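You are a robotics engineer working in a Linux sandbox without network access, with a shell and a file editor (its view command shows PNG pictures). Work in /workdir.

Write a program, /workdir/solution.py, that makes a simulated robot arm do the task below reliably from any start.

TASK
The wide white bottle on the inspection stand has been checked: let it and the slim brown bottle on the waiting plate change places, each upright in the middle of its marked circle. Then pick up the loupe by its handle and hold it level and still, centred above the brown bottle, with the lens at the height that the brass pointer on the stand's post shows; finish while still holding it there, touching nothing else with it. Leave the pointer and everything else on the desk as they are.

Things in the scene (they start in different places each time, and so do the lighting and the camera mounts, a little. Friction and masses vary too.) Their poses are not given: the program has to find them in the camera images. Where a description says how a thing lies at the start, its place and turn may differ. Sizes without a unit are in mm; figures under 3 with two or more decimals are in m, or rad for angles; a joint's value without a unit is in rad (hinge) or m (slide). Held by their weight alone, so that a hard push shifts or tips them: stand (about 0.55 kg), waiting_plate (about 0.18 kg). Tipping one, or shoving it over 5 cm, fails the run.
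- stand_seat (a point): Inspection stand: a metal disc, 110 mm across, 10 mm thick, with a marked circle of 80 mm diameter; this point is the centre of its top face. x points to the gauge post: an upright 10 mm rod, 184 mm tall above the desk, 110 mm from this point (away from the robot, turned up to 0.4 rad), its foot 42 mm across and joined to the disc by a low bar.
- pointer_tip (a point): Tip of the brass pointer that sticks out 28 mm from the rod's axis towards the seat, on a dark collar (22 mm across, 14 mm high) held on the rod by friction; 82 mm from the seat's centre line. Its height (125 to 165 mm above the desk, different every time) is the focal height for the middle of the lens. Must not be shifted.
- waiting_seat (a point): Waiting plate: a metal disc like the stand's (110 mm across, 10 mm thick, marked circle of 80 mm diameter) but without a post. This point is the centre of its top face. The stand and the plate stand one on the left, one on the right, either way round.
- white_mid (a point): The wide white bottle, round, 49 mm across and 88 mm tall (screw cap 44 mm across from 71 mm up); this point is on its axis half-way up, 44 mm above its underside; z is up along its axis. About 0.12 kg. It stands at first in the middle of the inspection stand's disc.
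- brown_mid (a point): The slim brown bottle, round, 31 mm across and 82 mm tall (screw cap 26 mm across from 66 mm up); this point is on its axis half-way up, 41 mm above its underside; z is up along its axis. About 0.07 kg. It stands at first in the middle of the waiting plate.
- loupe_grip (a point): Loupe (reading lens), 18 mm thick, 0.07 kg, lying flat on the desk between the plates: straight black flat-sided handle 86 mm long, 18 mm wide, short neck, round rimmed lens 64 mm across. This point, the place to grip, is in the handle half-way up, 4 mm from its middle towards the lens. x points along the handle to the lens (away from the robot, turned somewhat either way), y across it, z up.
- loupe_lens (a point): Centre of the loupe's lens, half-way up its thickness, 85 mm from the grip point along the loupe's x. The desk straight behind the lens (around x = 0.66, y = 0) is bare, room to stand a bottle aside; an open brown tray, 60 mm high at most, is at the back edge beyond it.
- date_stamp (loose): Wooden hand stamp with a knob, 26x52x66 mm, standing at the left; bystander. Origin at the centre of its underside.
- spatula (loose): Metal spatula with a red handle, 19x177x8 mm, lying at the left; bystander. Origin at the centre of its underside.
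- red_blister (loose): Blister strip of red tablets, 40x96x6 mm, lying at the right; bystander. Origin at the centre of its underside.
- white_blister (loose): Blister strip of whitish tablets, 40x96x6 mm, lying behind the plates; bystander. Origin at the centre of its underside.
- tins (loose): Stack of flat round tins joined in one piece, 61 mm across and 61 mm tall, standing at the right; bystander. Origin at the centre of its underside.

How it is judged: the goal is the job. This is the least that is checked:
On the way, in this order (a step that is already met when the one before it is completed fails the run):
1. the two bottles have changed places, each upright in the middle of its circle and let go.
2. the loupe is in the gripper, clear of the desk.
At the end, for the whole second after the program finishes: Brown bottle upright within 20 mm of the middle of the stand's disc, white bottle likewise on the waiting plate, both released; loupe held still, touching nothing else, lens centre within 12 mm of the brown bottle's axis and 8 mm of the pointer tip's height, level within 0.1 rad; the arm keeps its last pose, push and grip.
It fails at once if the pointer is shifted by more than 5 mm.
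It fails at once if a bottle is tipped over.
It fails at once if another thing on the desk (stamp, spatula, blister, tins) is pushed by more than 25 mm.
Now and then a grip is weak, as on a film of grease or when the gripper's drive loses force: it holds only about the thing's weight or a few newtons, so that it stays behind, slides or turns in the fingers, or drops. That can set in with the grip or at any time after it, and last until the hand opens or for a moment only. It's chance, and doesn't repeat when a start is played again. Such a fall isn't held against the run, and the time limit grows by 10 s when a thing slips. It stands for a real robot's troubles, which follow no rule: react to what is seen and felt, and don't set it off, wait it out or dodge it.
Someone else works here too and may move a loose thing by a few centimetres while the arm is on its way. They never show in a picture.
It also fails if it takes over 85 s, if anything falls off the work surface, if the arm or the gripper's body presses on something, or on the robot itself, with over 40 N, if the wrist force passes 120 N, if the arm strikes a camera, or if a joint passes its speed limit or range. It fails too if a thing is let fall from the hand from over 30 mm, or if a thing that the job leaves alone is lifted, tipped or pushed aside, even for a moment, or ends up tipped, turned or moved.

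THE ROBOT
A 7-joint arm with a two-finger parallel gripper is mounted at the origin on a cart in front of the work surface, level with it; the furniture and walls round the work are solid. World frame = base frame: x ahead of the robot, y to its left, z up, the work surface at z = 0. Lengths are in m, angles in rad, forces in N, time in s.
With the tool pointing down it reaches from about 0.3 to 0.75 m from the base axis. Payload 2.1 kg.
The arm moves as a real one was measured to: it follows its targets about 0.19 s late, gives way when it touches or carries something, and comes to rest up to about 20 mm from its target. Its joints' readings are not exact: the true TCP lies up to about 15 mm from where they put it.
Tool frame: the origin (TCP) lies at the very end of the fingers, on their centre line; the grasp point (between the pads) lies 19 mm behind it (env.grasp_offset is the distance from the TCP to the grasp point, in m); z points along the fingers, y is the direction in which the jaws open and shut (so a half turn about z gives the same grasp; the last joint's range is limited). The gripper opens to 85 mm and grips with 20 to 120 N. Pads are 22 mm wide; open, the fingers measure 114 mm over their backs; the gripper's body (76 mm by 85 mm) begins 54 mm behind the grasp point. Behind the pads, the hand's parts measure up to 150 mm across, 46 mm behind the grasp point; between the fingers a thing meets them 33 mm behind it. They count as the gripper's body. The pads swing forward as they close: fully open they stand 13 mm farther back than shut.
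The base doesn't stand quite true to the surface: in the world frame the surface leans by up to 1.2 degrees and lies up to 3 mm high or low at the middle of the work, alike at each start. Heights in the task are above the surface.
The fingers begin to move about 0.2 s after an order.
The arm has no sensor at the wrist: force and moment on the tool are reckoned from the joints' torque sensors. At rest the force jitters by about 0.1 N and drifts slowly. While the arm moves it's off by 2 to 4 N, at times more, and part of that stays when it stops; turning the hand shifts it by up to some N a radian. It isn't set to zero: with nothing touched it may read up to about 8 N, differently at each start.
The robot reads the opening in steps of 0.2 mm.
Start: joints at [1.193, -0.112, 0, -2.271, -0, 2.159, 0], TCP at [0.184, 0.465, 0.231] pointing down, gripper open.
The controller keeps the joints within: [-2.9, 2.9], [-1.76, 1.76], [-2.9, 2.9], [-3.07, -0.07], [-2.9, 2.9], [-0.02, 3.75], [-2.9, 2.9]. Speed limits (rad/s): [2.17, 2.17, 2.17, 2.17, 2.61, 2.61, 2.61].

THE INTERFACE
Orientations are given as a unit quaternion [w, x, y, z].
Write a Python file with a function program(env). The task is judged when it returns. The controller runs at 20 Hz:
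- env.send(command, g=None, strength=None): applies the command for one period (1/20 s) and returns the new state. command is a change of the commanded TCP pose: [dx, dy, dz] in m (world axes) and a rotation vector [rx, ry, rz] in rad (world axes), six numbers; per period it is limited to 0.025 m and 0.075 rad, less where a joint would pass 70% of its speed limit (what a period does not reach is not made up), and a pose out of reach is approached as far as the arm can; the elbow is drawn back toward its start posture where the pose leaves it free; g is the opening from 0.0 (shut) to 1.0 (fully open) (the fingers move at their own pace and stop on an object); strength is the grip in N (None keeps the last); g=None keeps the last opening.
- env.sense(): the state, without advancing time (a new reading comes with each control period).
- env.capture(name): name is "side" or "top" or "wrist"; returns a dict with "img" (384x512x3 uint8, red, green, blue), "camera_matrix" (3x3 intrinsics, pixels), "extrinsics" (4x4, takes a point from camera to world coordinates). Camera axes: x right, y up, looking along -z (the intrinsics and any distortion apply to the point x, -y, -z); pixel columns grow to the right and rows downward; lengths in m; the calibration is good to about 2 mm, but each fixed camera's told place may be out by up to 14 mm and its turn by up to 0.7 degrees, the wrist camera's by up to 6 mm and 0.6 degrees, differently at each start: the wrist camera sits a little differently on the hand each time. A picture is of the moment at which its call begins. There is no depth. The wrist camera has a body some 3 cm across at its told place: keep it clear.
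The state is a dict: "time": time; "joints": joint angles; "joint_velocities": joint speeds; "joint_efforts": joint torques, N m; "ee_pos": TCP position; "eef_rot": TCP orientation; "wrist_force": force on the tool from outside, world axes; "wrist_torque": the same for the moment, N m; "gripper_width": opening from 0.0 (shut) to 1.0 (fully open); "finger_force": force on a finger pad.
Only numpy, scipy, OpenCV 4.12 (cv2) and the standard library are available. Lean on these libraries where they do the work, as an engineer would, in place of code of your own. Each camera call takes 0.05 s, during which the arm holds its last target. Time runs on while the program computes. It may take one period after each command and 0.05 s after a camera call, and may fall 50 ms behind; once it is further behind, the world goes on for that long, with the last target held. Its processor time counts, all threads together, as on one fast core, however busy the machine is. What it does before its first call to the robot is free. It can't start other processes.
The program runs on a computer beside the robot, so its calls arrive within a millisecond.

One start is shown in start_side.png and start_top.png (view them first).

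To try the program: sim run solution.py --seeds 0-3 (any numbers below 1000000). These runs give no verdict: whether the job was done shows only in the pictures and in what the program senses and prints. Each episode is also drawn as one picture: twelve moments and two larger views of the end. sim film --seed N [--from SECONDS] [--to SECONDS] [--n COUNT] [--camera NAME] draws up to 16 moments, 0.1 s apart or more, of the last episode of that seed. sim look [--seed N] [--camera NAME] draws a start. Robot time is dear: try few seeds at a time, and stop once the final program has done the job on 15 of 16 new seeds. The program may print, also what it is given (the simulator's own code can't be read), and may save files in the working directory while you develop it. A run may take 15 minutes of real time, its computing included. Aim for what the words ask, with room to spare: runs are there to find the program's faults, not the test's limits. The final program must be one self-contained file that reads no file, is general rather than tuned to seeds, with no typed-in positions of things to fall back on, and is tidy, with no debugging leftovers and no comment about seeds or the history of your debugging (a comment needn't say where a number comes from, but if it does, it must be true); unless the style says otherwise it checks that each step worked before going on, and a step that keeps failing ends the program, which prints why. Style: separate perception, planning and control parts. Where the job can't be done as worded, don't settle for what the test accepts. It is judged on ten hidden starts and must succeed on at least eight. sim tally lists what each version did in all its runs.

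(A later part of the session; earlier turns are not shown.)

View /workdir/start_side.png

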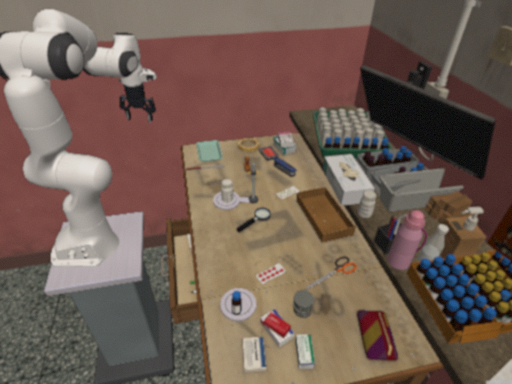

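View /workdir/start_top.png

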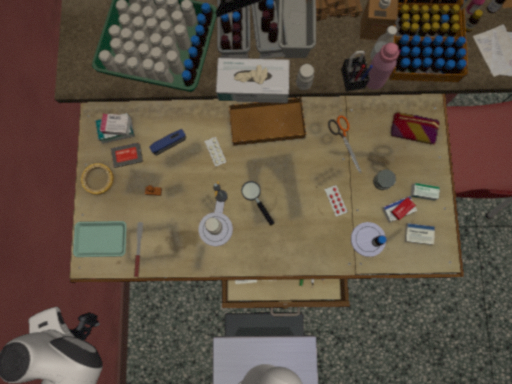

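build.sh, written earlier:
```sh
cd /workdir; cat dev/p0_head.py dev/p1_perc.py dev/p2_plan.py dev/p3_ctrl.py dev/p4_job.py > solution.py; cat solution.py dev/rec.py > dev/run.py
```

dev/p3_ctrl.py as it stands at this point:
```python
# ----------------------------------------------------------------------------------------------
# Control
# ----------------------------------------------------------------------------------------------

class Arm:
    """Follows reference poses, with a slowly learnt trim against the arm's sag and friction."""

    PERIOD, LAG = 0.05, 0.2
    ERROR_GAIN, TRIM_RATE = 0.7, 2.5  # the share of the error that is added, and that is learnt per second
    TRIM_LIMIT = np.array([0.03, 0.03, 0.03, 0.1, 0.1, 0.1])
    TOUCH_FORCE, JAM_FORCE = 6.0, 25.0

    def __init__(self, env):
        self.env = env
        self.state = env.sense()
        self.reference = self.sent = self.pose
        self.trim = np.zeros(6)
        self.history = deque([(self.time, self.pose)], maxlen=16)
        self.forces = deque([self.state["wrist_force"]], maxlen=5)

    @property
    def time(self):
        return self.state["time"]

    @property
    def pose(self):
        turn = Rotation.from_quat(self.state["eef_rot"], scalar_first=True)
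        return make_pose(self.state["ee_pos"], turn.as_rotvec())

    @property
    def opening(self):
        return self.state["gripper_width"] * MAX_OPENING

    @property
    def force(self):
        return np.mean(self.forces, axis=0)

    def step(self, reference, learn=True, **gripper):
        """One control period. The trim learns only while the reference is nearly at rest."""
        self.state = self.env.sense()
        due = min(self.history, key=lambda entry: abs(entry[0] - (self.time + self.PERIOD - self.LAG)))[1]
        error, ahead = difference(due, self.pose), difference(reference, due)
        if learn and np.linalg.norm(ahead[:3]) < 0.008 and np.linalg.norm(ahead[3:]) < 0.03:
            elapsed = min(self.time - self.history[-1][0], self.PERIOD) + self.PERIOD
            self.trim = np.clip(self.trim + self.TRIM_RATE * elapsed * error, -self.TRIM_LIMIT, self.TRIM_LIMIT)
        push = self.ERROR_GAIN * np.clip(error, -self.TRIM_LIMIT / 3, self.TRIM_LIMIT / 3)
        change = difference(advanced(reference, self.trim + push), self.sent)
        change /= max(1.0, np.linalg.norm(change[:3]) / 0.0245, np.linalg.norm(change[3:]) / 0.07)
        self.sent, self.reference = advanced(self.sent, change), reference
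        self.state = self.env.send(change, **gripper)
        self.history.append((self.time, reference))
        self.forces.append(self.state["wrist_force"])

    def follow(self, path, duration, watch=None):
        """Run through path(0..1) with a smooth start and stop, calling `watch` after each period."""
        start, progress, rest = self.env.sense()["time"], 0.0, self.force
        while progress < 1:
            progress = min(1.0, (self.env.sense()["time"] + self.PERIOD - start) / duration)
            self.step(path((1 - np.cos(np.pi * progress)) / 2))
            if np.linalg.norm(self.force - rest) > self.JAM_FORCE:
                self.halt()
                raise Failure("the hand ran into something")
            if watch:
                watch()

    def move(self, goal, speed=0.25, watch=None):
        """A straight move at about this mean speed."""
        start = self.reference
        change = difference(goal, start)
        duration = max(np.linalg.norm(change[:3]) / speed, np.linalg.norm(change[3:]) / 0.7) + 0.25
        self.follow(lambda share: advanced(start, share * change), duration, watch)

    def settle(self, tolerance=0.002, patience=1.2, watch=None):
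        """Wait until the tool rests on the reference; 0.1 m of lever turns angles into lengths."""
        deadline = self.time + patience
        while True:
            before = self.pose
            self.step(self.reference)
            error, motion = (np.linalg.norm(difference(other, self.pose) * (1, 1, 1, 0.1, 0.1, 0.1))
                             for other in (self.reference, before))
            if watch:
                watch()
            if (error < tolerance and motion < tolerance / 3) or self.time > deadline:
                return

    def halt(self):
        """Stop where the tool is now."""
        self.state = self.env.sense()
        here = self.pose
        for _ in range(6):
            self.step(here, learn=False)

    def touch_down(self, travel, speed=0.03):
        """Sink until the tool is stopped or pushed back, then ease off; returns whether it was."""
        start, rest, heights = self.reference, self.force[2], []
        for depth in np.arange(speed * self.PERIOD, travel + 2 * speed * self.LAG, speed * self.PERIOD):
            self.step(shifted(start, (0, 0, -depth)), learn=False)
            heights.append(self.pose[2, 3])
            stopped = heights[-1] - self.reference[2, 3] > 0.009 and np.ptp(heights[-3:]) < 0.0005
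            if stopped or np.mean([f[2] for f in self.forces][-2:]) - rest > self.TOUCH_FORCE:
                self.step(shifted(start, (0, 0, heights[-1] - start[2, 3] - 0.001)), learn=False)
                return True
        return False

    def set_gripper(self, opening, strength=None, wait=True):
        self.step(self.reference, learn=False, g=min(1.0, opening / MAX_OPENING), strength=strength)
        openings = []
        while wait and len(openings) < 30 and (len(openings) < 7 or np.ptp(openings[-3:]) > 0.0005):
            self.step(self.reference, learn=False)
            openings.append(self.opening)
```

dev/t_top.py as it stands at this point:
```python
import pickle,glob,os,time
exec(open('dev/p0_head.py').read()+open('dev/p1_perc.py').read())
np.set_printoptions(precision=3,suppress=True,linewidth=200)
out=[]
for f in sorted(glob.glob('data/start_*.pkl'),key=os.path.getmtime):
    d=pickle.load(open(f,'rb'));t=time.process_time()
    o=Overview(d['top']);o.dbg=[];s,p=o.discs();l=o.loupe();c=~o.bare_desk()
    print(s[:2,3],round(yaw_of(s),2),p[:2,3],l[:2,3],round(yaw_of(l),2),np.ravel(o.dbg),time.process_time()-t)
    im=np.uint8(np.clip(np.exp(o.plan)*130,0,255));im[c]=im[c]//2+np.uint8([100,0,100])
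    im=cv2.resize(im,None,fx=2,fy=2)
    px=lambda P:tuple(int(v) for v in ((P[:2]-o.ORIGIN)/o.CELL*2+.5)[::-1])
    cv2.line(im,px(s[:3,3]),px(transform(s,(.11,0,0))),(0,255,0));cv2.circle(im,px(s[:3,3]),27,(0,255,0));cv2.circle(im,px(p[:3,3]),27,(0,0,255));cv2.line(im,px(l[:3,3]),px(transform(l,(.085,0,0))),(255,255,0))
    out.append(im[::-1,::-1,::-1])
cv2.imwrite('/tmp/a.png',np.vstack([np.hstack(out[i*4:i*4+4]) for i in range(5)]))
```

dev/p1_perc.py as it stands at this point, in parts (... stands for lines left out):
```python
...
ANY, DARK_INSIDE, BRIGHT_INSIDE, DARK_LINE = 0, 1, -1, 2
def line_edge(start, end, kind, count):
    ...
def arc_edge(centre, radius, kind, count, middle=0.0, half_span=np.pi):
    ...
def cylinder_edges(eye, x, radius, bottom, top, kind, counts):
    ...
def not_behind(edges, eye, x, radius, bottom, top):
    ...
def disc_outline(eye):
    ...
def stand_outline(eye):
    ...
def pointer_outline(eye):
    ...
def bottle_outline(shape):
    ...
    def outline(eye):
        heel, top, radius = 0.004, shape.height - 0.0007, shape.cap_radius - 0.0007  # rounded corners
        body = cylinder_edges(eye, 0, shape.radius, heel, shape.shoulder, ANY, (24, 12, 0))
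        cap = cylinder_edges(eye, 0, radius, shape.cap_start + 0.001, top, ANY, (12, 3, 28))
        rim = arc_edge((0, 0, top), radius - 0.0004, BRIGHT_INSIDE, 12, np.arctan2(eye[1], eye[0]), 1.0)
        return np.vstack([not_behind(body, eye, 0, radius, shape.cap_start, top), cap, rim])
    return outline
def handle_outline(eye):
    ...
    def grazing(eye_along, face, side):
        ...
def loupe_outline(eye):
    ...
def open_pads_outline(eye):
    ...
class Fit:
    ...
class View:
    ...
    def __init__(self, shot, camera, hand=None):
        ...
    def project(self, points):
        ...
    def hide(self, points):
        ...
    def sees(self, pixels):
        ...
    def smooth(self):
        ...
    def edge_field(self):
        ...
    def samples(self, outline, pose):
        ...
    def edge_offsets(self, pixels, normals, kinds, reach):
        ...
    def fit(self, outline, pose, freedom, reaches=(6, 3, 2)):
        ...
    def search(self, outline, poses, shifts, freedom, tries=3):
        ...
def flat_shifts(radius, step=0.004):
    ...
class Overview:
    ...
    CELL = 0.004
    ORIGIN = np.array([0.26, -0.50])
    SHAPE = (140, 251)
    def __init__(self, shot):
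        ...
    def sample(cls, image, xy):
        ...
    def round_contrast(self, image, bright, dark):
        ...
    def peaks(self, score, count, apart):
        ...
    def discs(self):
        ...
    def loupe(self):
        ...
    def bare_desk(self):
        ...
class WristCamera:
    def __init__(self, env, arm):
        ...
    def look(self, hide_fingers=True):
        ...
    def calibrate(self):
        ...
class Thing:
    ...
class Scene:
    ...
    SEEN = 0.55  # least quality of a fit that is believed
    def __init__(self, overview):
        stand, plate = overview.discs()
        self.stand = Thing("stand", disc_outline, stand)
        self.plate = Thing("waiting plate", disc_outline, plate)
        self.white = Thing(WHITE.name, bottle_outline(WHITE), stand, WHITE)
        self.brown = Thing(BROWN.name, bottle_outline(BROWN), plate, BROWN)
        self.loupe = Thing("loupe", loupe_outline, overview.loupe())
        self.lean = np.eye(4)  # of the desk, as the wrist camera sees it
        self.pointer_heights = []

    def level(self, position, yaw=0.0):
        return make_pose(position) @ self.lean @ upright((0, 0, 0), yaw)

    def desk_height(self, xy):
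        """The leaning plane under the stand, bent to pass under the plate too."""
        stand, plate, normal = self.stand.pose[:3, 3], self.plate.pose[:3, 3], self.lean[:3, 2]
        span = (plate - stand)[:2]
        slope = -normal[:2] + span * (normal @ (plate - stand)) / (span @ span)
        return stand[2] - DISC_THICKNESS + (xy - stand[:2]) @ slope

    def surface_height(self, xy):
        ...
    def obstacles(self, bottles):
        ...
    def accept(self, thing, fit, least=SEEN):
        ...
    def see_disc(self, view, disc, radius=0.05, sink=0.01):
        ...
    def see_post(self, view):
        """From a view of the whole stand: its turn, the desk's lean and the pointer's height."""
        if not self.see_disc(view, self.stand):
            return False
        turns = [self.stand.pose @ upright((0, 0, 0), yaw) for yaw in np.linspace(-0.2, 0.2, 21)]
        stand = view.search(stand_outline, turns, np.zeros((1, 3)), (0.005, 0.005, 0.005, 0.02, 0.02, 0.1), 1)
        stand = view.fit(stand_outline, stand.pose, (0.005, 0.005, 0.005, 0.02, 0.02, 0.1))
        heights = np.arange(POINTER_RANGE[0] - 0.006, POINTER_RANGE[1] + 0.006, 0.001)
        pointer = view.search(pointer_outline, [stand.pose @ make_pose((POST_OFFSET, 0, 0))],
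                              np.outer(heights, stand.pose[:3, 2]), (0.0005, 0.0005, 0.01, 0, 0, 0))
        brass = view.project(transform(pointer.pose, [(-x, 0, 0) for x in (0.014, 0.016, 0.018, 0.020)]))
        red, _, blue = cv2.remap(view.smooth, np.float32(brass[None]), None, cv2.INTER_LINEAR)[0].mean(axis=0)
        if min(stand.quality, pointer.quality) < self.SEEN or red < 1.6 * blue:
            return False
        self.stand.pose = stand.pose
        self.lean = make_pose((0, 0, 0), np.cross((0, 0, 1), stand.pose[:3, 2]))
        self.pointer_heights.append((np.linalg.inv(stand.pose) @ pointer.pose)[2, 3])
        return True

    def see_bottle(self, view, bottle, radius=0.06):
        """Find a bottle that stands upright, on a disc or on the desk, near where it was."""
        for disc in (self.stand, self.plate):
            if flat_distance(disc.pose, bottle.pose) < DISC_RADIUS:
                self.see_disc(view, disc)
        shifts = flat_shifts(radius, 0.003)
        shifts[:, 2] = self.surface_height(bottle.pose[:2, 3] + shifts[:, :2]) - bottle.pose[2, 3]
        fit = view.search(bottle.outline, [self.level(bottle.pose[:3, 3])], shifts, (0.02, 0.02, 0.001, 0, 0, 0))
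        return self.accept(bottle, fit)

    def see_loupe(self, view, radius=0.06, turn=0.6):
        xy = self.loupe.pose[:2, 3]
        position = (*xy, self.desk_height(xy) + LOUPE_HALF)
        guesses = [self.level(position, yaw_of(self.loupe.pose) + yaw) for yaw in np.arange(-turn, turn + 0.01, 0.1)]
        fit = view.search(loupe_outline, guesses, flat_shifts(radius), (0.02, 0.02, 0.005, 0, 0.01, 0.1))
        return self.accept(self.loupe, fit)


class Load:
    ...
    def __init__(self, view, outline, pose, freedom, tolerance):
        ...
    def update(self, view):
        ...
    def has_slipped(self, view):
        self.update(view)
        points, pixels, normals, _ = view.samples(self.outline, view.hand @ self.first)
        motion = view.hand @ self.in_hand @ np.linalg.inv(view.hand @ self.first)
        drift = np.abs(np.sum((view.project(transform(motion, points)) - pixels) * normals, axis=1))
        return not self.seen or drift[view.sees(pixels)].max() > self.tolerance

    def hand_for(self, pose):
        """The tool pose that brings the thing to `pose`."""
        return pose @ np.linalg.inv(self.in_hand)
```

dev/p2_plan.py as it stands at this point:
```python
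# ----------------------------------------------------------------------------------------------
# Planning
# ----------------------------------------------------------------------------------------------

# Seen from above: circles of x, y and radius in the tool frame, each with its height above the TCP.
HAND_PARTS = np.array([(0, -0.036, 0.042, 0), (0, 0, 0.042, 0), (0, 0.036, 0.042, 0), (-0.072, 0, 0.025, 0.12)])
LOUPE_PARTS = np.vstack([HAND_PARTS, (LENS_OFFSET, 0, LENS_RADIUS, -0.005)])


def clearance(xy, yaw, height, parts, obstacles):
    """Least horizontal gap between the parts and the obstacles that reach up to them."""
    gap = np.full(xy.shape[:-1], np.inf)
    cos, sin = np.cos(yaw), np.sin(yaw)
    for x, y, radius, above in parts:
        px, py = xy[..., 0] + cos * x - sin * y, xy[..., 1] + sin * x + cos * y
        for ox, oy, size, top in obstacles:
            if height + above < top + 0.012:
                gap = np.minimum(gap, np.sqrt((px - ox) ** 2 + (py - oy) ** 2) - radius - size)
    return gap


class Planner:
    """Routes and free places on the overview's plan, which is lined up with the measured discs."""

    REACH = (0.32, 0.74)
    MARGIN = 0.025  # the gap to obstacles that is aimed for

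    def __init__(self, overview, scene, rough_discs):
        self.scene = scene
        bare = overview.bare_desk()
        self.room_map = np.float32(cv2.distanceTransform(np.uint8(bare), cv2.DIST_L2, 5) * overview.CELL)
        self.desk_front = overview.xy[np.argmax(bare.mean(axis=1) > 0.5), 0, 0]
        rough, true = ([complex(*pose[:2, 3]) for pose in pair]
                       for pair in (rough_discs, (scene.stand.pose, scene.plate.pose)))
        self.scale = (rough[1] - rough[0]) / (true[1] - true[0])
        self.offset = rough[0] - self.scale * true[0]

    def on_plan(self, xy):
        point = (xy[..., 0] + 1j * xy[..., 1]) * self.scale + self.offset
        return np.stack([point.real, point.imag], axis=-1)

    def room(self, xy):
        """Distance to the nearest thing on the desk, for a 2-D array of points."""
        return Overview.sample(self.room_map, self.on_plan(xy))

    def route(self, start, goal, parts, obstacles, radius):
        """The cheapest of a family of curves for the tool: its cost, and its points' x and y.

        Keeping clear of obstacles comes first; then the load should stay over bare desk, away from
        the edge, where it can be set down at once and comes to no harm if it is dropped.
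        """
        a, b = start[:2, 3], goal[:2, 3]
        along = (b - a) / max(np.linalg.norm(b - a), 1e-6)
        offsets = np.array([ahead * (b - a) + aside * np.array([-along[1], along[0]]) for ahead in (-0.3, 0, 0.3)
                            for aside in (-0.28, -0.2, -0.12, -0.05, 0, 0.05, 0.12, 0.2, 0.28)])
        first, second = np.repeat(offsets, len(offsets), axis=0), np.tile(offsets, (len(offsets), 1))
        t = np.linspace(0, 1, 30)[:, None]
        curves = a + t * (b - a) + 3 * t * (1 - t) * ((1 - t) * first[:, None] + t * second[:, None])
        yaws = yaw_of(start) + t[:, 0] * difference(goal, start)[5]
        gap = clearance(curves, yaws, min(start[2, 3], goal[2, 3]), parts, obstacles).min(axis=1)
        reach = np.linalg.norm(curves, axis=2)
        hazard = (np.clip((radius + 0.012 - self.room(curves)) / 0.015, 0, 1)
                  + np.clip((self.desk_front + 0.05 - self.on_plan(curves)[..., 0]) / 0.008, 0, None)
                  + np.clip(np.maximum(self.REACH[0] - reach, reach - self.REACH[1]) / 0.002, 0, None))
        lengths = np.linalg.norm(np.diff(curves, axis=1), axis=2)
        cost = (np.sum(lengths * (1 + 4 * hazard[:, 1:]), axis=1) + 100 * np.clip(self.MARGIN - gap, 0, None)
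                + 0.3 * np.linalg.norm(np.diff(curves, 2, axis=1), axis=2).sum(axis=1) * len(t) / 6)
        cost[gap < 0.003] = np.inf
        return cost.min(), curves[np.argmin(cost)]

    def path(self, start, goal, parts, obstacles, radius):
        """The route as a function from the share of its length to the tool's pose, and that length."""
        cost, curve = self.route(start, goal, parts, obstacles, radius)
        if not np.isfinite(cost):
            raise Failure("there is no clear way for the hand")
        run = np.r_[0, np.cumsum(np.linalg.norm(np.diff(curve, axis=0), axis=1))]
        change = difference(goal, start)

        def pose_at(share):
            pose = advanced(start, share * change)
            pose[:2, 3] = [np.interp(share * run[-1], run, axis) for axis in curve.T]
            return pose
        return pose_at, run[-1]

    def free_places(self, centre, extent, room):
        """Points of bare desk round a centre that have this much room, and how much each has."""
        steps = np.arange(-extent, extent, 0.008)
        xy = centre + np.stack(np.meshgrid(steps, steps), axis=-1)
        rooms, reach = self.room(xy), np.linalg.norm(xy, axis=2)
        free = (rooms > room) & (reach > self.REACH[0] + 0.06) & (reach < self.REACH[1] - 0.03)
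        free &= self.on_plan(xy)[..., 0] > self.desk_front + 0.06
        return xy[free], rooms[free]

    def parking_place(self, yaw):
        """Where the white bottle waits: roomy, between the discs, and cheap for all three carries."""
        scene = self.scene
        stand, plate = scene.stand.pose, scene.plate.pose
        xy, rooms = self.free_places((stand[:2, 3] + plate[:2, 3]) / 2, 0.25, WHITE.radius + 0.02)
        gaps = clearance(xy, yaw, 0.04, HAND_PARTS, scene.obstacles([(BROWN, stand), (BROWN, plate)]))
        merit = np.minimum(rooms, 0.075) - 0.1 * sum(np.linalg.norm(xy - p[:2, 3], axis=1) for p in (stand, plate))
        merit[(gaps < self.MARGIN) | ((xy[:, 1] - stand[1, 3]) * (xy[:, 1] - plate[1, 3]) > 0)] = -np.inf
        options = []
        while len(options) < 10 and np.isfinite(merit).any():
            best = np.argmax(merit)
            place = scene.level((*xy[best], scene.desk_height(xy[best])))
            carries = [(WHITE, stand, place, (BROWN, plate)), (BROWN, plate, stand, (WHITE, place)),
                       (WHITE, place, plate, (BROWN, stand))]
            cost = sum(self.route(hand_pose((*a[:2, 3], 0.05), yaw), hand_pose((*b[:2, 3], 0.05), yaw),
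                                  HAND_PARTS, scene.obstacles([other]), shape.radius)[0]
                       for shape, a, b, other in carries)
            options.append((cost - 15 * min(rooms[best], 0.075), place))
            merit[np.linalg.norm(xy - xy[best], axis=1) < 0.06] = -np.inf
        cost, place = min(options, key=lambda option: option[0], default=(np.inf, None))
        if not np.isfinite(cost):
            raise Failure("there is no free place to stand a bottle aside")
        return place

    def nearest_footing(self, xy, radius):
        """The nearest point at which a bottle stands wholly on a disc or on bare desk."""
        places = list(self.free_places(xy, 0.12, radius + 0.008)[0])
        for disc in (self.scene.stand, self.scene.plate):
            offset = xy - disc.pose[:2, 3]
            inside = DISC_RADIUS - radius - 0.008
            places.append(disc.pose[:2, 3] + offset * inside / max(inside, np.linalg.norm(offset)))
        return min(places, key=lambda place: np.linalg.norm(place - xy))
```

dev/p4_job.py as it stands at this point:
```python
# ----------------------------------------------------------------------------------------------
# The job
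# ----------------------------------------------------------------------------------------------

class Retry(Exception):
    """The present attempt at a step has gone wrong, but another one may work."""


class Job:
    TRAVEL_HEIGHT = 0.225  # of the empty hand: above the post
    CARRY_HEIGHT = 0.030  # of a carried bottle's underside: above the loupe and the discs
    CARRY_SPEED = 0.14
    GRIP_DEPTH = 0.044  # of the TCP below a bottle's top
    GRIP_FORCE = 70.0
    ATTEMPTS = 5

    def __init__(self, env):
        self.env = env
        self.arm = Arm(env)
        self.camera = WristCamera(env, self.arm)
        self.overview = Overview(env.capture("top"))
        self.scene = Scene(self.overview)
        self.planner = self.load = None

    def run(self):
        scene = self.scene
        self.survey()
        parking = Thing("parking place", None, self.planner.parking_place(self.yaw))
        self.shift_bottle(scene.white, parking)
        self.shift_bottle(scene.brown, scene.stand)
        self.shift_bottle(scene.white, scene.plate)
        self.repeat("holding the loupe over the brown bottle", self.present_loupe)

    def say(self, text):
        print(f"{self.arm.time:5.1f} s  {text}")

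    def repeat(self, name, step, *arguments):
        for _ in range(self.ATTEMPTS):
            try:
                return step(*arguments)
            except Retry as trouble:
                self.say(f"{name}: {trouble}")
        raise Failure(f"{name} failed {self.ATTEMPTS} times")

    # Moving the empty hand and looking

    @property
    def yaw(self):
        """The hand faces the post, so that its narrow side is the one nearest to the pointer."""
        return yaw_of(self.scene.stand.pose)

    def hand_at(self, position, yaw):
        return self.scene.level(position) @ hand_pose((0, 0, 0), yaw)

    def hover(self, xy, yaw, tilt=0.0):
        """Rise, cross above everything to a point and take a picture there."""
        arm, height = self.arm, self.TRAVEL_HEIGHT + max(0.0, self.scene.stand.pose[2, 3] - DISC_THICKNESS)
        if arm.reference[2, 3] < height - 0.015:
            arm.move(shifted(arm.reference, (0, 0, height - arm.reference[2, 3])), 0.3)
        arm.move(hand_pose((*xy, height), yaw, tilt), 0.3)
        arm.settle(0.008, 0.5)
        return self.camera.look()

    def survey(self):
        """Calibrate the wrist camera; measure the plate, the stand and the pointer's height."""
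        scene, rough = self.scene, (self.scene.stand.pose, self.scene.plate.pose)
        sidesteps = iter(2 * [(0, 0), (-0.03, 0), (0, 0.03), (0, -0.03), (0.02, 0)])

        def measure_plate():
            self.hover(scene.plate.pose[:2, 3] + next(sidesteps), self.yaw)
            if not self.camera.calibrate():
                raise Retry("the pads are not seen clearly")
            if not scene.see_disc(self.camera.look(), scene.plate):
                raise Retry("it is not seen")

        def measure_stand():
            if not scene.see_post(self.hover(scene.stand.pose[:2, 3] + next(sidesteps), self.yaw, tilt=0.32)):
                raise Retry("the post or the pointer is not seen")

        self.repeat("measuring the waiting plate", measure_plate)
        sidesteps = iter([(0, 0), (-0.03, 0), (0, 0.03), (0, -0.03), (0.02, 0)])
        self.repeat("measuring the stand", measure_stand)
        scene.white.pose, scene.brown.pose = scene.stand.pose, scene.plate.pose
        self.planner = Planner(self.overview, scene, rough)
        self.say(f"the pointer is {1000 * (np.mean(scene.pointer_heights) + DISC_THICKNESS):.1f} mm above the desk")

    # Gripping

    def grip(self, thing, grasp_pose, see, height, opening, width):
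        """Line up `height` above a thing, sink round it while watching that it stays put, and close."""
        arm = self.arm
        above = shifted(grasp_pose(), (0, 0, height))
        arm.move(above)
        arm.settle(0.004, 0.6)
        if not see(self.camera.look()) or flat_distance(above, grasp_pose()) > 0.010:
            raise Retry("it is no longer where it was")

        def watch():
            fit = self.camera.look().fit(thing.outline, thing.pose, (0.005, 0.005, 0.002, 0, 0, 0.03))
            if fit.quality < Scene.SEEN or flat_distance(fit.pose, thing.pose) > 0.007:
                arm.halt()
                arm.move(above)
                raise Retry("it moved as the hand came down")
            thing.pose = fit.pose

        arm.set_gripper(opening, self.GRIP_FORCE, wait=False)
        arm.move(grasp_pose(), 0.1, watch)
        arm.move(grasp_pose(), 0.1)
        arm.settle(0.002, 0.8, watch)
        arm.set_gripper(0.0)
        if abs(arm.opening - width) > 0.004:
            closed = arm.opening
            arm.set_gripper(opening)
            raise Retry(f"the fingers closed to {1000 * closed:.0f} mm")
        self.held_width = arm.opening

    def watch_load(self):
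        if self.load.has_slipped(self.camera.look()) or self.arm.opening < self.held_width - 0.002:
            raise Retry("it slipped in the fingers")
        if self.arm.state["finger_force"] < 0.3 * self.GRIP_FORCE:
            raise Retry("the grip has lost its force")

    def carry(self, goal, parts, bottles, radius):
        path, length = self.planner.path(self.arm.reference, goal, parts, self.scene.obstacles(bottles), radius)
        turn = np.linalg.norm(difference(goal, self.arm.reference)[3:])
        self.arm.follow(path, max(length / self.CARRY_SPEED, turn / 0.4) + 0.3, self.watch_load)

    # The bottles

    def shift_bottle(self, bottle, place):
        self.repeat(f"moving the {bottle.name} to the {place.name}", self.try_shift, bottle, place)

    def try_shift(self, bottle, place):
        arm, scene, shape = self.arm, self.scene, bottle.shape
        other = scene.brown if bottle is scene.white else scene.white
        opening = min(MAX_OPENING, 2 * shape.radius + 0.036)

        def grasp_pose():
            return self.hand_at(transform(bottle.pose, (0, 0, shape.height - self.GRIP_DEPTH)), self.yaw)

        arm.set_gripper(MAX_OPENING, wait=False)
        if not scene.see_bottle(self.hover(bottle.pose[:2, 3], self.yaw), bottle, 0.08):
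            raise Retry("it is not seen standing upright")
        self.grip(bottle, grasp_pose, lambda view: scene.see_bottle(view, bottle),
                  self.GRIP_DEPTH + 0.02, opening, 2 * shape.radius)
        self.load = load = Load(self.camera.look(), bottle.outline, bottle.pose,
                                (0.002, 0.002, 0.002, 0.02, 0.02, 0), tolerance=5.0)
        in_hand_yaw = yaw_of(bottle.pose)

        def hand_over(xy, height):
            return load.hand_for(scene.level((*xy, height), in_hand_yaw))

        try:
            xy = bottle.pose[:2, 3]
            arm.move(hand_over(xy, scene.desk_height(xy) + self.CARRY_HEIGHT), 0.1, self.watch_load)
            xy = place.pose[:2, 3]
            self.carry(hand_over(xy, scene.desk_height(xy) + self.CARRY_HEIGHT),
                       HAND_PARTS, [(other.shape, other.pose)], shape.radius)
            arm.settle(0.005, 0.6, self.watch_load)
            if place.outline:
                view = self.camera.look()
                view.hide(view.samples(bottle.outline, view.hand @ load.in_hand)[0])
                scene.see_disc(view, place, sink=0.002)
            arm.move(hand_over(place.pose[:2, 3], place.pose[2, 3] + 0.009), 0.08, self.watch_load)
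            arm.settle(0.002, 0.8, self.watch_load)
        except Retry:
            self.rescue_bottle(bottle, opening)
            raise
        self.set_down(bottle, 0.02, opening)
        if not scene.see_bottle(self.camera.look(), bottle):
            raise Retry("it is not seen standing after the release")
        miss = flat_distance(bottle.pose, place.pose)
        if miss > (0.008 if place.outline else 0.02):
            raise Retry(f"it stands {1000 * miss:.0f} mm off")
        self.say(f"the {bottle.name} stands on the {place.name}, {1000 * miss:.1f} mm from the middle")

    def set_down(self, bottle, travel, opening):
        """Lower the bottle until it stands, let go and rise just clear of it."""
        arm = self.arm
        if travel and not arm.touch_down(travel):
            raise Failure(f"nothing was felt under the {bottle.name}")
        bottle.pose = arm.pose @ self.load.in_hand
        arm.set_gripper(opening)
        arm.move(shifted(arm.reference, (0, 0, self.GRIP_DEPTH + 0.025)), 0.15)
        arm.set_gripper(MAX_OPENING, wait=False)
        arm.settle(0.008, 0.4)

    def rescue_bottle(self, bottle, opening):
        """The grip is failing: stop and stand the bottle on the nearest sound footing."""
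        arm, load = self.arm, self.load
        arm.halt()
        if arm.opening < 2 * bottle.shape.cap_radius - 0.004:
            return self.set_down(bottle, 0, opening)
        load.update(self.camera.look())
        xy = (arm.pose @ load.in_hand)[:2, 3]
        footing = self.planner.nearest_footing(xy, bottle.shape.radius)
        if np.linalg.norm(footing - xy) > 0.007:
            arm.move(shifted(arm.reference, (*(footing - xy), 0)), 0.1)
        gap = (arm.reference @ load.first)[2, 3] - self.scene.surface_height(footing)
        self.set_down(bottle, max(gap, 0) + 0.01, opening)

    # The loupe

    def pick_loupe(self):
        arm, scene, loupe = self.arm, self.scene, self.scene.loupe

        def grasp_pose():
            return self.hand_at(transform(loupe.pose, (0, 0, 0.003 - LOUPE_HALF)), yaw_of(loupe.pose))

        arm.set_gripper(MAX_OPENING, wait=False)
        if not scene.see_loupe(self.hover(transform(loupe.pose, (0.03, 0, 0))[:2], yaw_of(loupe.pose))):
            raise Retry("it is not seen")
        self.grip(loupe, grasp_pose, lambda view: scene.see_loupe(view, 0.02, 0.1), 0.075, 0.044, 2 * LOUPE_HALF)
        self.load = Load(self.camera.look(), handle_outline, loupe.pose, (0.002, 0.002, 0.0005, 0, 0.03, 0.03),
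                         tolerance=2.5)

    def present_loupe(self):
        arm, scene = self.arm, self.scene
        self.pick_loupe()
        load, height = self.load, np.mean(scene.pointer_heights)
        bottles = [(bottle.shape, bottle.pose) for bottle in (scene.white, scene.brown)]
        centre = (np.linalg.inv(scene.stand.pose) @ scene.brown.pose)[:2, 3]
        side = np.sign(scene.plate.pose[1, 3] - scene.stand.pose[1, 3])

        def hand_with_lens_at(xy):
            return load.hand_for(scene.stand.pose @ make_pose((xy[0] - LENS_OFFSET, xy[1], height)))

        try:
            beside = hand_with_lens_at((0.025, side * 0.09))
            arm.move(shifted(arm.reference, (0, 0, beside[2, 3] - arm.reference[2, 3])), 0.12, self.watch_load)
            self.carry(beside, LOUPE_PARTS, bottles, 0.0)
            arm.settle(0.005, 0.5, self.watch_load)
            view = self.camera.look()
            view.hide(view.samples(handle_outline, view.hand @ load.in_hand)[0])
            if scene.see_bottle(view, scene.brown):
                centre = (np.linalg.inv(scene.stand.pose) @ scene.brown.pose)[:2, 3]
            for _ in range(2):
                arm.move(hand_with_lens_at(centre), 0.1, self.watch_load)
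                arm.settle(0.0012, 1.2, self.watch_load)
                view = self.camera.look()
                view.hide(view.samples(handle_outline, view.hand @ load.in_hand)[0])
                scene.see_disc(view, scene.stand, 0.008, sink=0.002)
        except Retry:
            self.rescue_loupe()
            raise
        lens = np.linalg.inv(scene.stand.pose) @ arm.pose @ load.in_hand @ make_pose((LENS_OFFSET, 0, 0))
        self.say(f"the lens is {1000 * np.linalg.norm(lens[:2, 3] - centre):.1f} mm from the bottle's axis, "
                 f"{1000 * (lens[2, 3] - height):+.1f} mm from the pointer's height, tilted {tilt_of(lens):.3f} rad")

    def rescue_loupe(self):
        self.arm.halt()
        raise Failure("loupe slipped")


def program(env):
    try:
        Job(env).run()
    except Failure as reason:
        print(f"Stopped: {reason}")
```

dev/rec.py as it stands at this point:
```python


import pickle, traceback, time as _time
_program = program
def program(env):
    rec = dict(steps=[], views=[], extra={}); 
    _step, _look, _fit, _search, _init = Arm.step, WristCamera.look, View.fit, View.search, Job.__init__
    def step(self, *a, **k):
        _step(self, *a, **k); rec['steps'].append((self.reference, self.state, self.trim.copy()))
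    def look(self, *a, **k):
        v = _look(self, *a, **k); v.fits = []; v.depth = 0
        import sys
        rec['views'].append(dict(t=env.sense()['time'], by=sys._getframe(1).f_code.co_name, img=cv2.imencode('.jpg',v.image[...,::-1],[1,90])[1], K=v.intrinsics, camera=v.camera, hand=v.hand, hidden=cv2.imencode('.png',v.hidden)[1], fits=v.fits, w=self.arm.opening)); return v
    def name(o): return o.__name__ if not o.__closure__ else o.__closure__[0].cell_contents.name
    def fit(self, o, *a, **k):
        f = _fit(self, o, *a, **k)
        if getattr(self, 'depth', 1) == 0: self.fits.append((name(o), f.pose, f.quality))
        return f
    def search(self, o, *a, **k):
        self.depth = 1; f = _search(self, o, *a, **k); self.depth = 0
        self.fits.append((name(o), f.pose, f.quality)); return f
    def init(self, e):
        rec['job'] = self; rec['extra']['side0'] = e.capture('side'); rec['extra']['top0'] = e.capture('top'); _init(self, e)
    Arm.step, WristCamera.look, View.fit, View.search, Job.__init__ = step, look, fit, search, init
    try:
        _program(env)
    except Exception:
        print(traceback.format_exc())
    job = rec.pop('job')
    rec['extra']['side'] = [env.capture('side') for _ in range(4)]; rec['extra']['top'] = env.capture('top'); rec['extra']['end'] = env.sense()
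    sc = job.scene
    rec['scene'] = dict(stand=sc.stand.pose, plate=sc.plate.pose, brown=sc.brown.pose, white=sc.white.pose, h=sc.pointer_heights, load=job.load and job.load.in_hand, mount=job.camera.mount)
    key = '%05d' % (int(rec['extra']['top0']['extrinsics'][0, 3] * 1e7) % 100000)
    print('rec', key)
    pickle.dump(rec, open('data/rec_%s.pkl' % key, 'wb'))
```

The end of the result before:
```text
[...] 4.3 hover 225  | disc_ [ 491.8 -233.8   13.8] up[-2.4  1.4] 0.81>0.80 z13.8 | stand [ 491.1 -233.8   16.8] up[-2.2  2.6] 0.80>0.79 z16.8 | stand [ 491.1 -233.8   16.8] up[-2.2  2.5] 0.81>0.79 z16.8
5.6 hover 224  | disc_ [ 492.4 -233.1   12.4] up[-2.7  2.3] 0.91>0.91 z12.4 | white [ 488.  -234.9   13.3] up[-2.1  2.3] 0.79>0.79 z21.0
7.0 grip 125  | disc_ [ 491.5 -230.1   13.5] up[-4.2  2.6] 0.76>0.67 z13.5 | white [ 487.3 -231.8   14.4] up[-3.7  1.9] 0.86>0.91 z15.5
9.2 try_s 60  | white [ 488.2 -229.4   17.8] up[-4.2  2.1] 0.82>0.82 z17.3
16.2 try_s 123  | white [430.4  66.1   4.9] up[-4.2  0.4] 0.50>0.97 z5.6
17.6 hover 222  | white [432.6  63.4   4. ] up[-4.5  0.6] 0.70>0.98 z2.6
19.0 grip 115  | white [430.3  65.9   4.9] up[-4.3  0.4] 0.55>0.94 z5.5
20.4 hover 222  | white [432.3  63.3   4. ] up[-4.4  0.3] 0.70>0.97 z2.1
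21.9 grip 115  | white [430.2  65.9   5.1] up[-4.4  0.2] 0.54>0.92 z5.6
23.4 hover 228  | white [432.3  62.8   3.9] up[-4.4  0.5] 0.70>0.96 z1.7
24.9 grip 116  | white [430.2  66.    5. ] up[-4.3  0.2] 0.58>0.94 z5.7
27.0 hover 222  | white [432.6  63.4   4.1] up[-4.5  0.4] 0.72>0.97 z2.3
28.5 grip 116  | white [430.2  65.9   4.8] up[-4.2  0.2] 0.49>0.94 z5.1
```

```bash
cd /workdir; python3 - <<'E'
import re
def sub(s,a,b):
    assert s.count(a)==1,(s.count(a),a); return s.replace(a,b)
def between(s,a,b,new):
    i=s.index(a);j=s.index(b,i);return s[:i]+new+s[j:]
s=open('dev/p3_ctrl.py').read()
s=between(s,'    ERROR_GAIN','    TRIM_LIMIT','    TRIM_RATE = 3.0  # share of the error that is learnt per second\n')
s=sub(s,'''        self.history = deque([(self.time, self.pose)], maxlen=16)
''','''        self.history = deque([(self.time, self.pose, self.pose)], maxlen=8)  # time, reference, pose
''')
s=between(s,'    def step(','    def follow(','''    def step(self, reference, learn=True, **gripper):
        """One control period. Each axis learns its trim only while its reference is at rest."""
        last_time, _, last_pose = self.history[-1]
        self.state = self.env.send(self.correction(reference), **gripper)
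        if learn:
            elapsed = max(self.time - last_time, self.PERIOD)
            earlier = min(self.history, key=lambda entry: abs(entry[0] - (self.time - 1.5 * self.LAG)))[1]
            travelled = np.abs(difference(reference, earlier))
            resting = (travelled < 0.002) & (travelled.max() < 0.015)
            still_to_come = difference(self.pose, last_pose) * self.LAG / elapsed
            error = difference(reference, self.pose) - still_to_come
            self.trim += resting * self.TRIM_RATE * min(elapsed, 2 * self.PERIOD) * error
            self.trim = np.clip(self.trim, -self.TRIM_LIMIT, self.TRIM_LIMIT)
        self.history.append((self.time, reference, self.pose))
        self.forces.append(self.state["wrist_force"])

    def correction(self, reference):
        """The change of the commanded pose towards a trimmed reference, within one period's limits."""
        change = difference(advanced(reference, self.trim), self.sent)
        change /= max(1.0, np.linalg.norm(change[:3]) / 0.0245, np.linalg.norm(change[3:]) / 0.07)
        self.sent, self.reference = advanced(self.sent, change), reference
        return change

''')
s=sub(s,"self.step(shifted(start, (0, 0, -depth)), learn=False)","self.step(shifted(start, (0, 0, -depth)))")
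s=sub(s,"> 0.009 and np.ptp(heights[-3:]) < 0.0005","> 0.012 and np.ptp(heights[-3:]) < 0.0005")
s=sub(s,"travel + 2 * speed * self.LAG","travel + 3 * speed * self.LAG")
open('dev/p3_ctrl.py','w').write(s)

s=open('dev/p1_perc.py').read()
s=sub(s,'''        rim = arc_edge((0, 0, top), radius - 0.0004, BRIGHT_INSIDE, 12, np.arctan2(eye[1], eye[0]), 1.0)
        return np.vstack([not_behind(body, eye, 0, radius, shape.cap_start, top), cap, rim])
''','''        return np.vstack([not_behind(body, eye, 0, radius, shape.cap_start, top), cap])
''')
s=sub(s,"(12, 3, 28)","(16, 3, 28)")
s=sub(s,"shifts, (0.02, 0.02, 0.001, 0, 0, 0))","shifts,\n                          (0.02, 0.02, 0.001, 0.04, 0.04, 0))")
s=sub(s,'''    def desk_height(self''','''    def footing(self, bottle):
        """Where a bottle stands, judged by its middle: the outline's slight tilt is not trusted."""
        half = bottle.shape.height / 2
        return transform(bottle.pose, (0, 0, half)) - half * self.lean[:3, 2]

    def desk_height(self''')
s=sub(s,"(0.02, 0.02, 0.005, 0, 0.01, 0.1))","(0.02, 0.02, 0.005, 0.01, 0.02, 0.1))")
s=sub(s,'''
    def hand_for(self, pose):
        """The tool pose that brings the thing to `pose`."""
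        return pose @ np.linalg.inv(self.in_hand)
''','')
open('dev/p1_perc.py','w').write(s)

s=open('dev/p2_plan.py').read()
s=sub(s,'''    def room(self''','''    def off_plan(self, xy):
        point = (complex(*xy) - self.offset) / self.scale
        return np.array([point.real, point.imag])

    def room(self''')
open('dev/p2_plan.py','w').write(s)
E
cat > dev/p4_job.py <<'E'
# ----------------------------------------------------------------------------------------------
# The job
# ----------------------------------------------------------------------------------------------

class Retry(Exception):
    """The present attempt at a step has gone wrong, but another one may work."""


class Job:
    TRAVEL_HEIGHT = 0.225  # of the empty hand: above the post
    CARRY_HEIGHT = 0.030  # of a carried bottle's underside: above the loupe and the discs
    CARRY_SPEED = 0.14
    GRIP_DEPTH = 0.044  # of the TCP below a bottle's top
    GRIP_FORCE, LIGHT_GRIP = 70.0, 20.0
    PAD_GIVE = 0.0035  # by which the opening reads less than the thing's width at that force
    SIDESTEPS = ((0, 0), (0, 0), (-0.03, 0), (0, 0.03), (0, -0.03))  # of the viewpoint, one per attempt

    def __init__(self, env):
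        self.env = env
        self.arm = Arm(env)
        self.camera = WristCamera(env, self.arm)
        self.overview = Overview(env.capture("top"))
        self.scene = Scene(self.overview)
        self.planner = self.load = self.held_opening = self.sidestep = None
        self.loupe_lost = False

    def run(self):
        scene = self.scene
        rough_discs = scene.stand.pose, scene.plate.pose
        self.repeat("measuring the waiting plate", self.measure_plate)
        self.repeat("measuring the stand", self.measure_stand)
        self.planner = Planner(self.overview, scene, rough_discs)
        parking = Thing("parking place", None, self.planner.parking_place(self.yaw))
        for bottle, place in ((scene.white, parking), (scene.brown, scene.stand), (scene.white, scene.plate)):
            self.repeat(f"moving the {bottle.name} to the {place.name}", self.shift_bottle, bottle, place)
        self.repeat("holding the loupe over the brown bottle", self.present_loupe)

    def say(self, text):
        print(f"{self.arm.time:5.1f} s  {text}")

    def repeat(self, name, step, *arguments):
        for self.sidestep in self.SIDESTEPS:
            try:
                return step(*arguments)
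            except Retry as trouble:
                self.say(f"{name}: {trouble}")
        raise Failure(f"{name} failed {len(self.SIDESTEPS)} times")

    # Looking round with the empty hand

    @property
    def yaw(self):
        """The hand faces the post, so that its narrow side is the one nearest to the pointer."""
        return yaw_of(self.scene.stand.pose)

    def hover(self, xy, yaw, tilt=0.0):
        """Rise, cross above everything to a point and take a picture there."""
        arm, height = self.arm, self.TRAVEL_HEIGHT + max(0.0, self.scene.stand.pose[2, 3] - DISC_THICKNESS)
        if arm.reference[2, 3] < height - 0.015:
            arm.move(shifted(arm.reference, (0, 0, height - arm.reference[2, 3])), 0.3)
        arm.set_gripper(MAX_OPENING, wait=False)
        arm.move(hand_pose((*(xy + self.sidestep), height), yaw, tilt), 0.3)
        arm.settle(0.012, 0.5)
        return self.camera.look()

    def measure_plate(self):
        scene = self.scene
        self.hover(scene.plate.pose[:2, 3], self.yaw)
        if not self.camera.calibrate():
            raise Retry("the pads are not seen clearly enough to calibrate the camera")
        if not scene.see_disc(self.camera.look(), scene.plate):
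            raise Retry("it is not seen")
        scene.brown.pose = scene.plate.pose

    def measure_stand(self):
        scene = self.scene
        if not scene.see_post(self.hover(scene.stand.pose[:2, 3], self.yaw, tilt=0.32)):
            raise Retry("the post or the pointer is not seen")
        scene.white.pose = scene.stand.pose
        self.say(f"the pointer is {1000 * (scene.pointer_height + DISC_THICKNESS):.1f} mm above the desk")

    # Gripping and carrying

    def grip(self, thing, grasp_pose, see, height, opening, width):
        """Line up `height` above a thing, sink round it while watching that it stays put, and close."""
        arm = self.arm
        above = shifted(grasp_pose(), (0, 0, height))
        arm.move(above)
        arm.settle(0.004, 0.7)
        if not see(self.camera.look()) or flat_distance(above, grasp_pose()) > 0.010:
            raise Retry("it is no longer where it was")

        def watch():
            fit = self.camera.look().fit(thing.outline, thing.pose, (0.004, 0.004, 0.001, 0.005, 0.005, 0.02))
            if fit.quality < Scene.SEEN or flat_distance(fit.pose, thing.pose) > 0.006:
                arm.halt()
                arm.move(above)
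                raise Retry("it moved as the hand came down")
            thing.pose = fit.pose

        arm.set_gripper(opening, self.GRIP_FORCE, wait=False)
        arm.move(grasp_pose(), 0.1, watch)
        arm.step(grasp_pose())
        arm.settle(0.0025, 1.0, watch)
        arm.set_gripper(0.0)
        self.held_opening = arm.opening
        if abs(arm.opening + self.PAD_GIVE - width) > 0.005:
            arm.set_gripper(opening)
            arm.move(above)
            raise Retry(f"the fingers closed to {1000 * self.held_opening:.0f} mm")

    def watch_load(self):
        if self.load.has_slipped(self.camera.look()) or self.arm.opening < self.held_opening - 0.002:
            raise Retry("it slipped in the fingers")
        if self.arm.state["finger_force"] < 0.5 * self.GRIP_FORCE:
            raise Retry("the grip has lost its force")

    def look_past_load(self):
        view = self.camera.look()
        view.hide(view.samples(self.load.outline, view.hand @ self.load.in_hand)[0])
        return view

    def carry(self, goal, parts, bottles, radius, watch):
        obstacles = self.scene.obstacles([(bottle.shape, bottle.pose) for bottle in bottles])
        path, length = self.planner.path(self.arm.reference, goal, parts, obstacles, radius)
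        turn = np.linalg.norm(difference(goal, self.arm.reference)[3:])
        self.arm.follow(path, max(length / self.CARRY_SPEED, turn / 0.4) + 0.3, watch)

    # The bottles

    def shift_bottle(self, bottle, place):
        arm, scene, shape = self.arm, self.scene, bottle.shape
        other = scene.brown if bottle is scene.white else scene.white
        opening = min(MAX_OPENING, 2 * shape.radius + 0.036)

        def grasp_pose():
            return scene.level(scene.footing(bottle)) @ hand_pose((0, 0, shape.height - self.GRIP_DEPTH), self.yaw)

        close_above = flat_distance(arm.reference, bottle.pose) < 0.02 and arm.reference[2, 3] < 0.16
        if not (close_above and scene.see_bottle(self.camera.look(), bottle, 0.02)
                or scene.see_bottle(self.hover(bottle.pose[:2, 3], self.yaw), bottle, 0.09)):
            raise Retry("it is not seen standing upright")
        self.grip(bottle, grasp_pose, lambda view: scene.see_bottle(view, bottle),
                  self.GRIP_DEPTH + 0.02, opening, 2 * shape.radius)
        view = self.camera.look()
        self.load = Load(view, bottle.outline, bottle.pose, (0.002, 0.002, 0.001, 0.02, 0.02, 0), tolerance=5.0)
        bottle.pose = view.hand @ self.load.in_hand
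        gripped_at, footing = view.hand, scene.footing(bottle)

        def hand_over(xy, height=None):
            height = scene.desk_height(xy) + self.CARRY_HEIGHT if height is None else height
            return shifted(gripped_at, (*xy, height) - footing)

        try:
            arm.move(hand_over(footing[:2]), 0.1, self.watch_load)
            self.carry(hand_over(place.pose[:2, 3]), HAND_PARTS, [other], shape.radius, self.watch_load)
            arm.settle(0.006, 0.5, self.watch_load)
            if place.outline:
                scene.see_disc(self.look_past_load(), place, sink=0.002)
            arm.move(hand_over(place.pose[:2, 3], place.pose[2, 3] + 0.009), 0.08, self.watch_load)
            arm.settle(0.0025, 0.9, self.watch_load)
        except Retry:
            self.rescue_bottle(bottle, opening)
            raise
        if not arm.touch_down(0.02):
            raise Failure(f"nothing was felt under the {bottle.name}")
        self.release_bottle(bottle, opening)
        if not scene.see_bottle(self.camera.look(), bottle):
            raise Retry("it is not seen standing after the release")
        miss = np.linalg.norm((scene.footing(bottle) - place.pose[:3, 3])[:2])
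        if miss > (0.008 if place.outline else 0.02):
            raise Retry(f"it stands {1000 * miss:.0f} mm off")
        self.say(f"the {bottle.name} stands on the {place.name}, {1000 * miss:.1f} mm from the middle")

    def release_bottle(self, bottle, opening):
        """Let go and rise just clear of the bottle."""
        arm = self.arm
        bottle.pose = arm.pose @ self.load.in_hand
        arm.set_gripper(opening)
        arm.move(shifted(arm.reference, (0, 0, self.GRIP_DEPTH + 0.025)), 0.15)
        arm.set_gripper(MAX_OPENING, wait=False)
        arm.settle(0.008, 0.4)

    def rescue_bottle(self, bottle, opening):
        """The grip is failing: stop and stand the bottle on the nearest sound footing."""
        arm, load = self.arm, self.load
        arm.halt()
        if arm.opening > 2 * bottle.shape.cap_radius - 2 * self.PAD_GIVE:
            load.update(self.camera.look())
            xy = (arm.pose @ load.in_hand)[:2, 3]
            footing = self.planner.nearest_footing(xy, bottle.shape.radius)
            if np.linalg.norm(footing - xy) > 0.007:
                arm.move(shifted(arm.reference, (*(footing - xy), 0)), 0.1)
            gap = (arm.reference @ load.first)[2, 3] - self.scene.surface_height(footing)
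            arm.touch_down(max(gap, 0))
        self.release_bottle(bottle, opening)

    # The loupe

    def find_loupe(self):
        """Look for it where it was; failing that, clear the top camera's view and ask that."""
        scene, loupe = self.scene, self.scene.loupe

        def seen_from_above():
            return scene.see_loupe(self.hover(transform(loupe.pose, (0.03, 0, 0))[:2], yaw_of(loupe.pose)))

        if not self.loupe_lost and seen_from_above():
            return
        side = np.sign(self.arm.reference[1, 3])
        self.hover(np.array([0.25, 0.38 * side]), 0.6 * side)
        loupe.pose = Overview(self.env.capture("top")).loupe()
        loupe.pose[:2, 3] = self.planner.off_plan(loupe.pose[:2, 3])
        if not seen_from_above():
            raise Retry("it is not seen")
        self.loupe_lost = False

    def pick_loupe(self):
        scene, loupe = self.scene, self.scene.loupe

        def grasp_pose():
            position = transform(loupe.pose, (0, 0, 0.003 - LOUPE_HALF))
            return scene.level(position) @ hand_pose((0, 0, 0), yaw_of(loupe.pose))

        self.find_loupe()
        self.grip(loupe, grasp_pose, lambda view: scene.see_loupe(view, 0.02, 0.1), 0.075, 0.044, 2 * LOUPE_HALF)
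        self.load = Load(self.camera.look(), handle_outline, loupe.pose, (0.002, 0.002, 0.0005, 0, 0.01, 0.03),
                         tolerance=2.5)

    def present_loupe(self):
        arm, scene = self.arm, self.scene
        self.pick_loupe()
        picked_at, lens_in_hand = arm.reference, self.load.first @ make_pose((LENS_OFFSET, 0, 0))
        side = np.sign(scene.plate.pose[1, 3] - scene.stand.pose[1, 3])

        def bottle_axis():
            return transform(np.linalg.inv(scene.level(scene.stand.pose[:3, 3], self.yaw)), scene.footing(scene.brown))[:2]

        def lens_at(xy):
            """The lens level and at the pointer's height, over a point given from the stand's seat."""
            return scene.level(scene.stand.pose[:3, 3], self.yaw) @ make_pose((*xy, scene.pointer_height))

        axis, beside = bottle_axis(), lens_at((0.025, side * 0.09)) @ np.linalg.inv(lens_in_hand)
        try:
            arm.move(shifted(picked_at, (0, 0, beside[2, 3] - picked_at[2, 3])), 0.12, self.watch_load)
            self.carry(beside, LOUPE_PARTS, (scene.white, scene.brown), 0.0, self.watch_load)
            arm.settle(0.005, 0.5, self.watch_load)
            if scene.see_bottle(self.look_past_load(), scene.brown):
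                axis = bottle_axis()
            arm.move(lens_at(axis) @ np.linalg.inv(lens_in_hand), 0.1, self.watch_load)
            arm.settle(0.0012, 2.0, self.watch_load)
        except Retry:
            self.rescue_loupe(picked_at)
            raise
        error = np.linalg.inv(lens_at(axis)) @ arm.pose @ self.load.in_hand @ make_pose((LENS_OFFSET, 0, 0))
        self.say(f"the lens is {1000 * np.hypot(*error[:2, 3]):.1f} mm from the bottle's axis, "
                 f"{1000 * error[2, 3]:+.1f} mm from the pointer's height, tilted {tilt_of(error):.3f} rad")

    def rescue_loupe(self, picked_at):
        """The grip is failing: lay the loupe back where it lay, however far it has drooped."""
        arm, scene = self.arm, self.scene
        length = LENS_OFFSET + LENS_RADIUS

        def watch():
            if arm.opening < LOUPE_HALF:
                raise Retry

        def on_arc(angle):
            """The hand on the circle about the rim's far edge, so that this need not slide on the desk."""
            return picked_at @ make_pose((length * (1 - np.cos(angle)), 0, -length * np.sin(angle)))

        arm.halt()
        try:
            watch()
            if flat_distance(arm.reference, picked_at) > 0.02:
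                height = scene.stand.pose[2, 3] + BROWN.height + length + 0.015
                arm.move(shifted(arm.reference, (0, 0, height - arm.reference[2, 3])), 0.2, watch)
                angle = 1.2
                over = shifted(on_arc(angle), (0, 0, height - on_arc(angle)[2, 3]))
                arm.move(over, 0.2, watch)
            else:
                angle = np.arcsin(np.clip((arm.reference[2, 3] - picked_at[2, 3]) / length, 0, 0.93))
            arm.set_gripper(0.0, self.LIGHT_GRIP, wait=False)
            arm.move(on_arc(angle), 0.15, watch)
            arm.follow(lambda share: on_arc(angle * (1 - share)), 0.3 + 1.2 * angle, watch)
            arm.settle(0.004, 0.5)
        except Retry:
            arm.halt()
            self.loupe_lost = True
        arm.set_gripper(0.044, self.GRIP_FORCE)


def program(env):
    try:
        Job(env).run()
    except Failure as reason:
        print(f"Stopped: {reason}")
E
sed -i 's/self.pointer_heights = \[\]/self.pointer_height = None  # above the seat/; s/self.pointer_heights.append((np.linalg.inv(stand.pose) @ pointer.pose)\[2, 3\])/self.pointer_height = (np.linalg.inv(stand.pose) @ pointer.pose)[2, 3]/' dev/p1_perc.py; sed -i 's/sc.pointer_heights/sc.pointer_height/' dev/rec.py
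sh dev/build.sh; sim run dev/run.py --seeds 1-4
```

```text
seed 1: ran (59.46 s, 0.16 s of it while the program computed)
  peaks (forces smoothed over 0.04 s; joint_speed as a share of its limit): {'wrist_N': 8.36, 'joint_speed': 0.49}
  printed:
      4.2 s  the pointer is 142.1 mm above the desk
     15.7 s  the white bottle stands on the parking place, 3.7 mm from the middle
     31.6 s  the brown bottle stands on the stand, 2.4 mm from the middle
     44.5 s  the white bottle stands on the waiting plate, 3.7 mm from the middle
     57.9 s  the lens is 0.4 mm from the bottle's axis, -0.7 mm from the pointer's height, tilted 0.003 rad
    rec 15512
seed 2: ran (72.31 s, 0.21 s of it while the program computed)
  peaks (forces smoothed over 0.04 s; joint_speed as a share of its limit): {'wrist_N': 9.4, 'joint_speed': 0.42}; upsets: ['loupe was moved 19 mm at 11.8 s']
  printed:
      5.0 s  the pointer is 153.3 mm above the desk
     16.7 s  the white bottle stands on the parking place, 3.6 mm from the middle
     29.9 s  moving the brown bottle to the stand: it slipped in the fingers
     36.1 s  moving the brown bottle to the stand: the grip has lost its force
     44.5 s  the brown bottle stands on the stand, 2.4 mm from the middle
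     57.8 s  the white bottle stands on the waiting plate, 2.7 mm from the middle
     70.7 s  the lens is 0.2 mm from the bottle's axis, -1.0 mm from the pointer's height, tilted 0.008 rad
    rec 46482
seed 3: ran (57.23 s, 0.18 s of it while the program computed)
  peaks (forces smoothed over 0.04 s; joint_speed as a share of its limit): {'wrist_N': 9.29, 'joint_speed': 0.6}; upsets: ['loupe was moved 25 mm at 3.0 s']
  printed:
      4.1 s  the pointer is 152.0 mm above the desk
     16.6 s  the white bottle stands on the parking place, 4.2 mm from the middle
     30.8 s  the brown bottle stands on the stand, 2.8 mm from the middle
     42.4 s  the white bottle stands on the waiting plate, 2.2 mm from the middle
     55.6 s  the lens is 0.7 mm from the bottle's axis, +0.2 mm from the pointer's height, tilted 0.009 rad
    rec 90012
seed 4: ran (58.5 s, 0.45 s of it while the program computed)
  peaks (forces smoothed over 0.04 s; joint_speed as a share of its limit): {'wrist_N': 8.38, 'joint_speed': 0.4}
  printed:
      5.0 s  the pointer is 164.7 mm above the desk
     17.5 s  the white bottle stands on the parking place, 4.5 mm from the middle
     31.0 s  the brown bottle stands on the stand, 2.0 mm from the middle
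     42.6 s  the white bottle stands on the waiting plate, 3.4 mm from the middle
     56.9 s  the lens is 0.6 mm from the bottle's axis, -1.5 mm from the pointer's height, tilted 0.015 rad
    rec 51108
seed 1 drawn, picture: /workdir/pics/film_31_1.png
seed 2 drawn, picture: /workdir/pics/film_31_2.png
seed 3 drawn, picture: /workdir/pics/film_31_3.png
seed 4 drawn, picture: /workdir/pics/film_31_4.png
4 run
```

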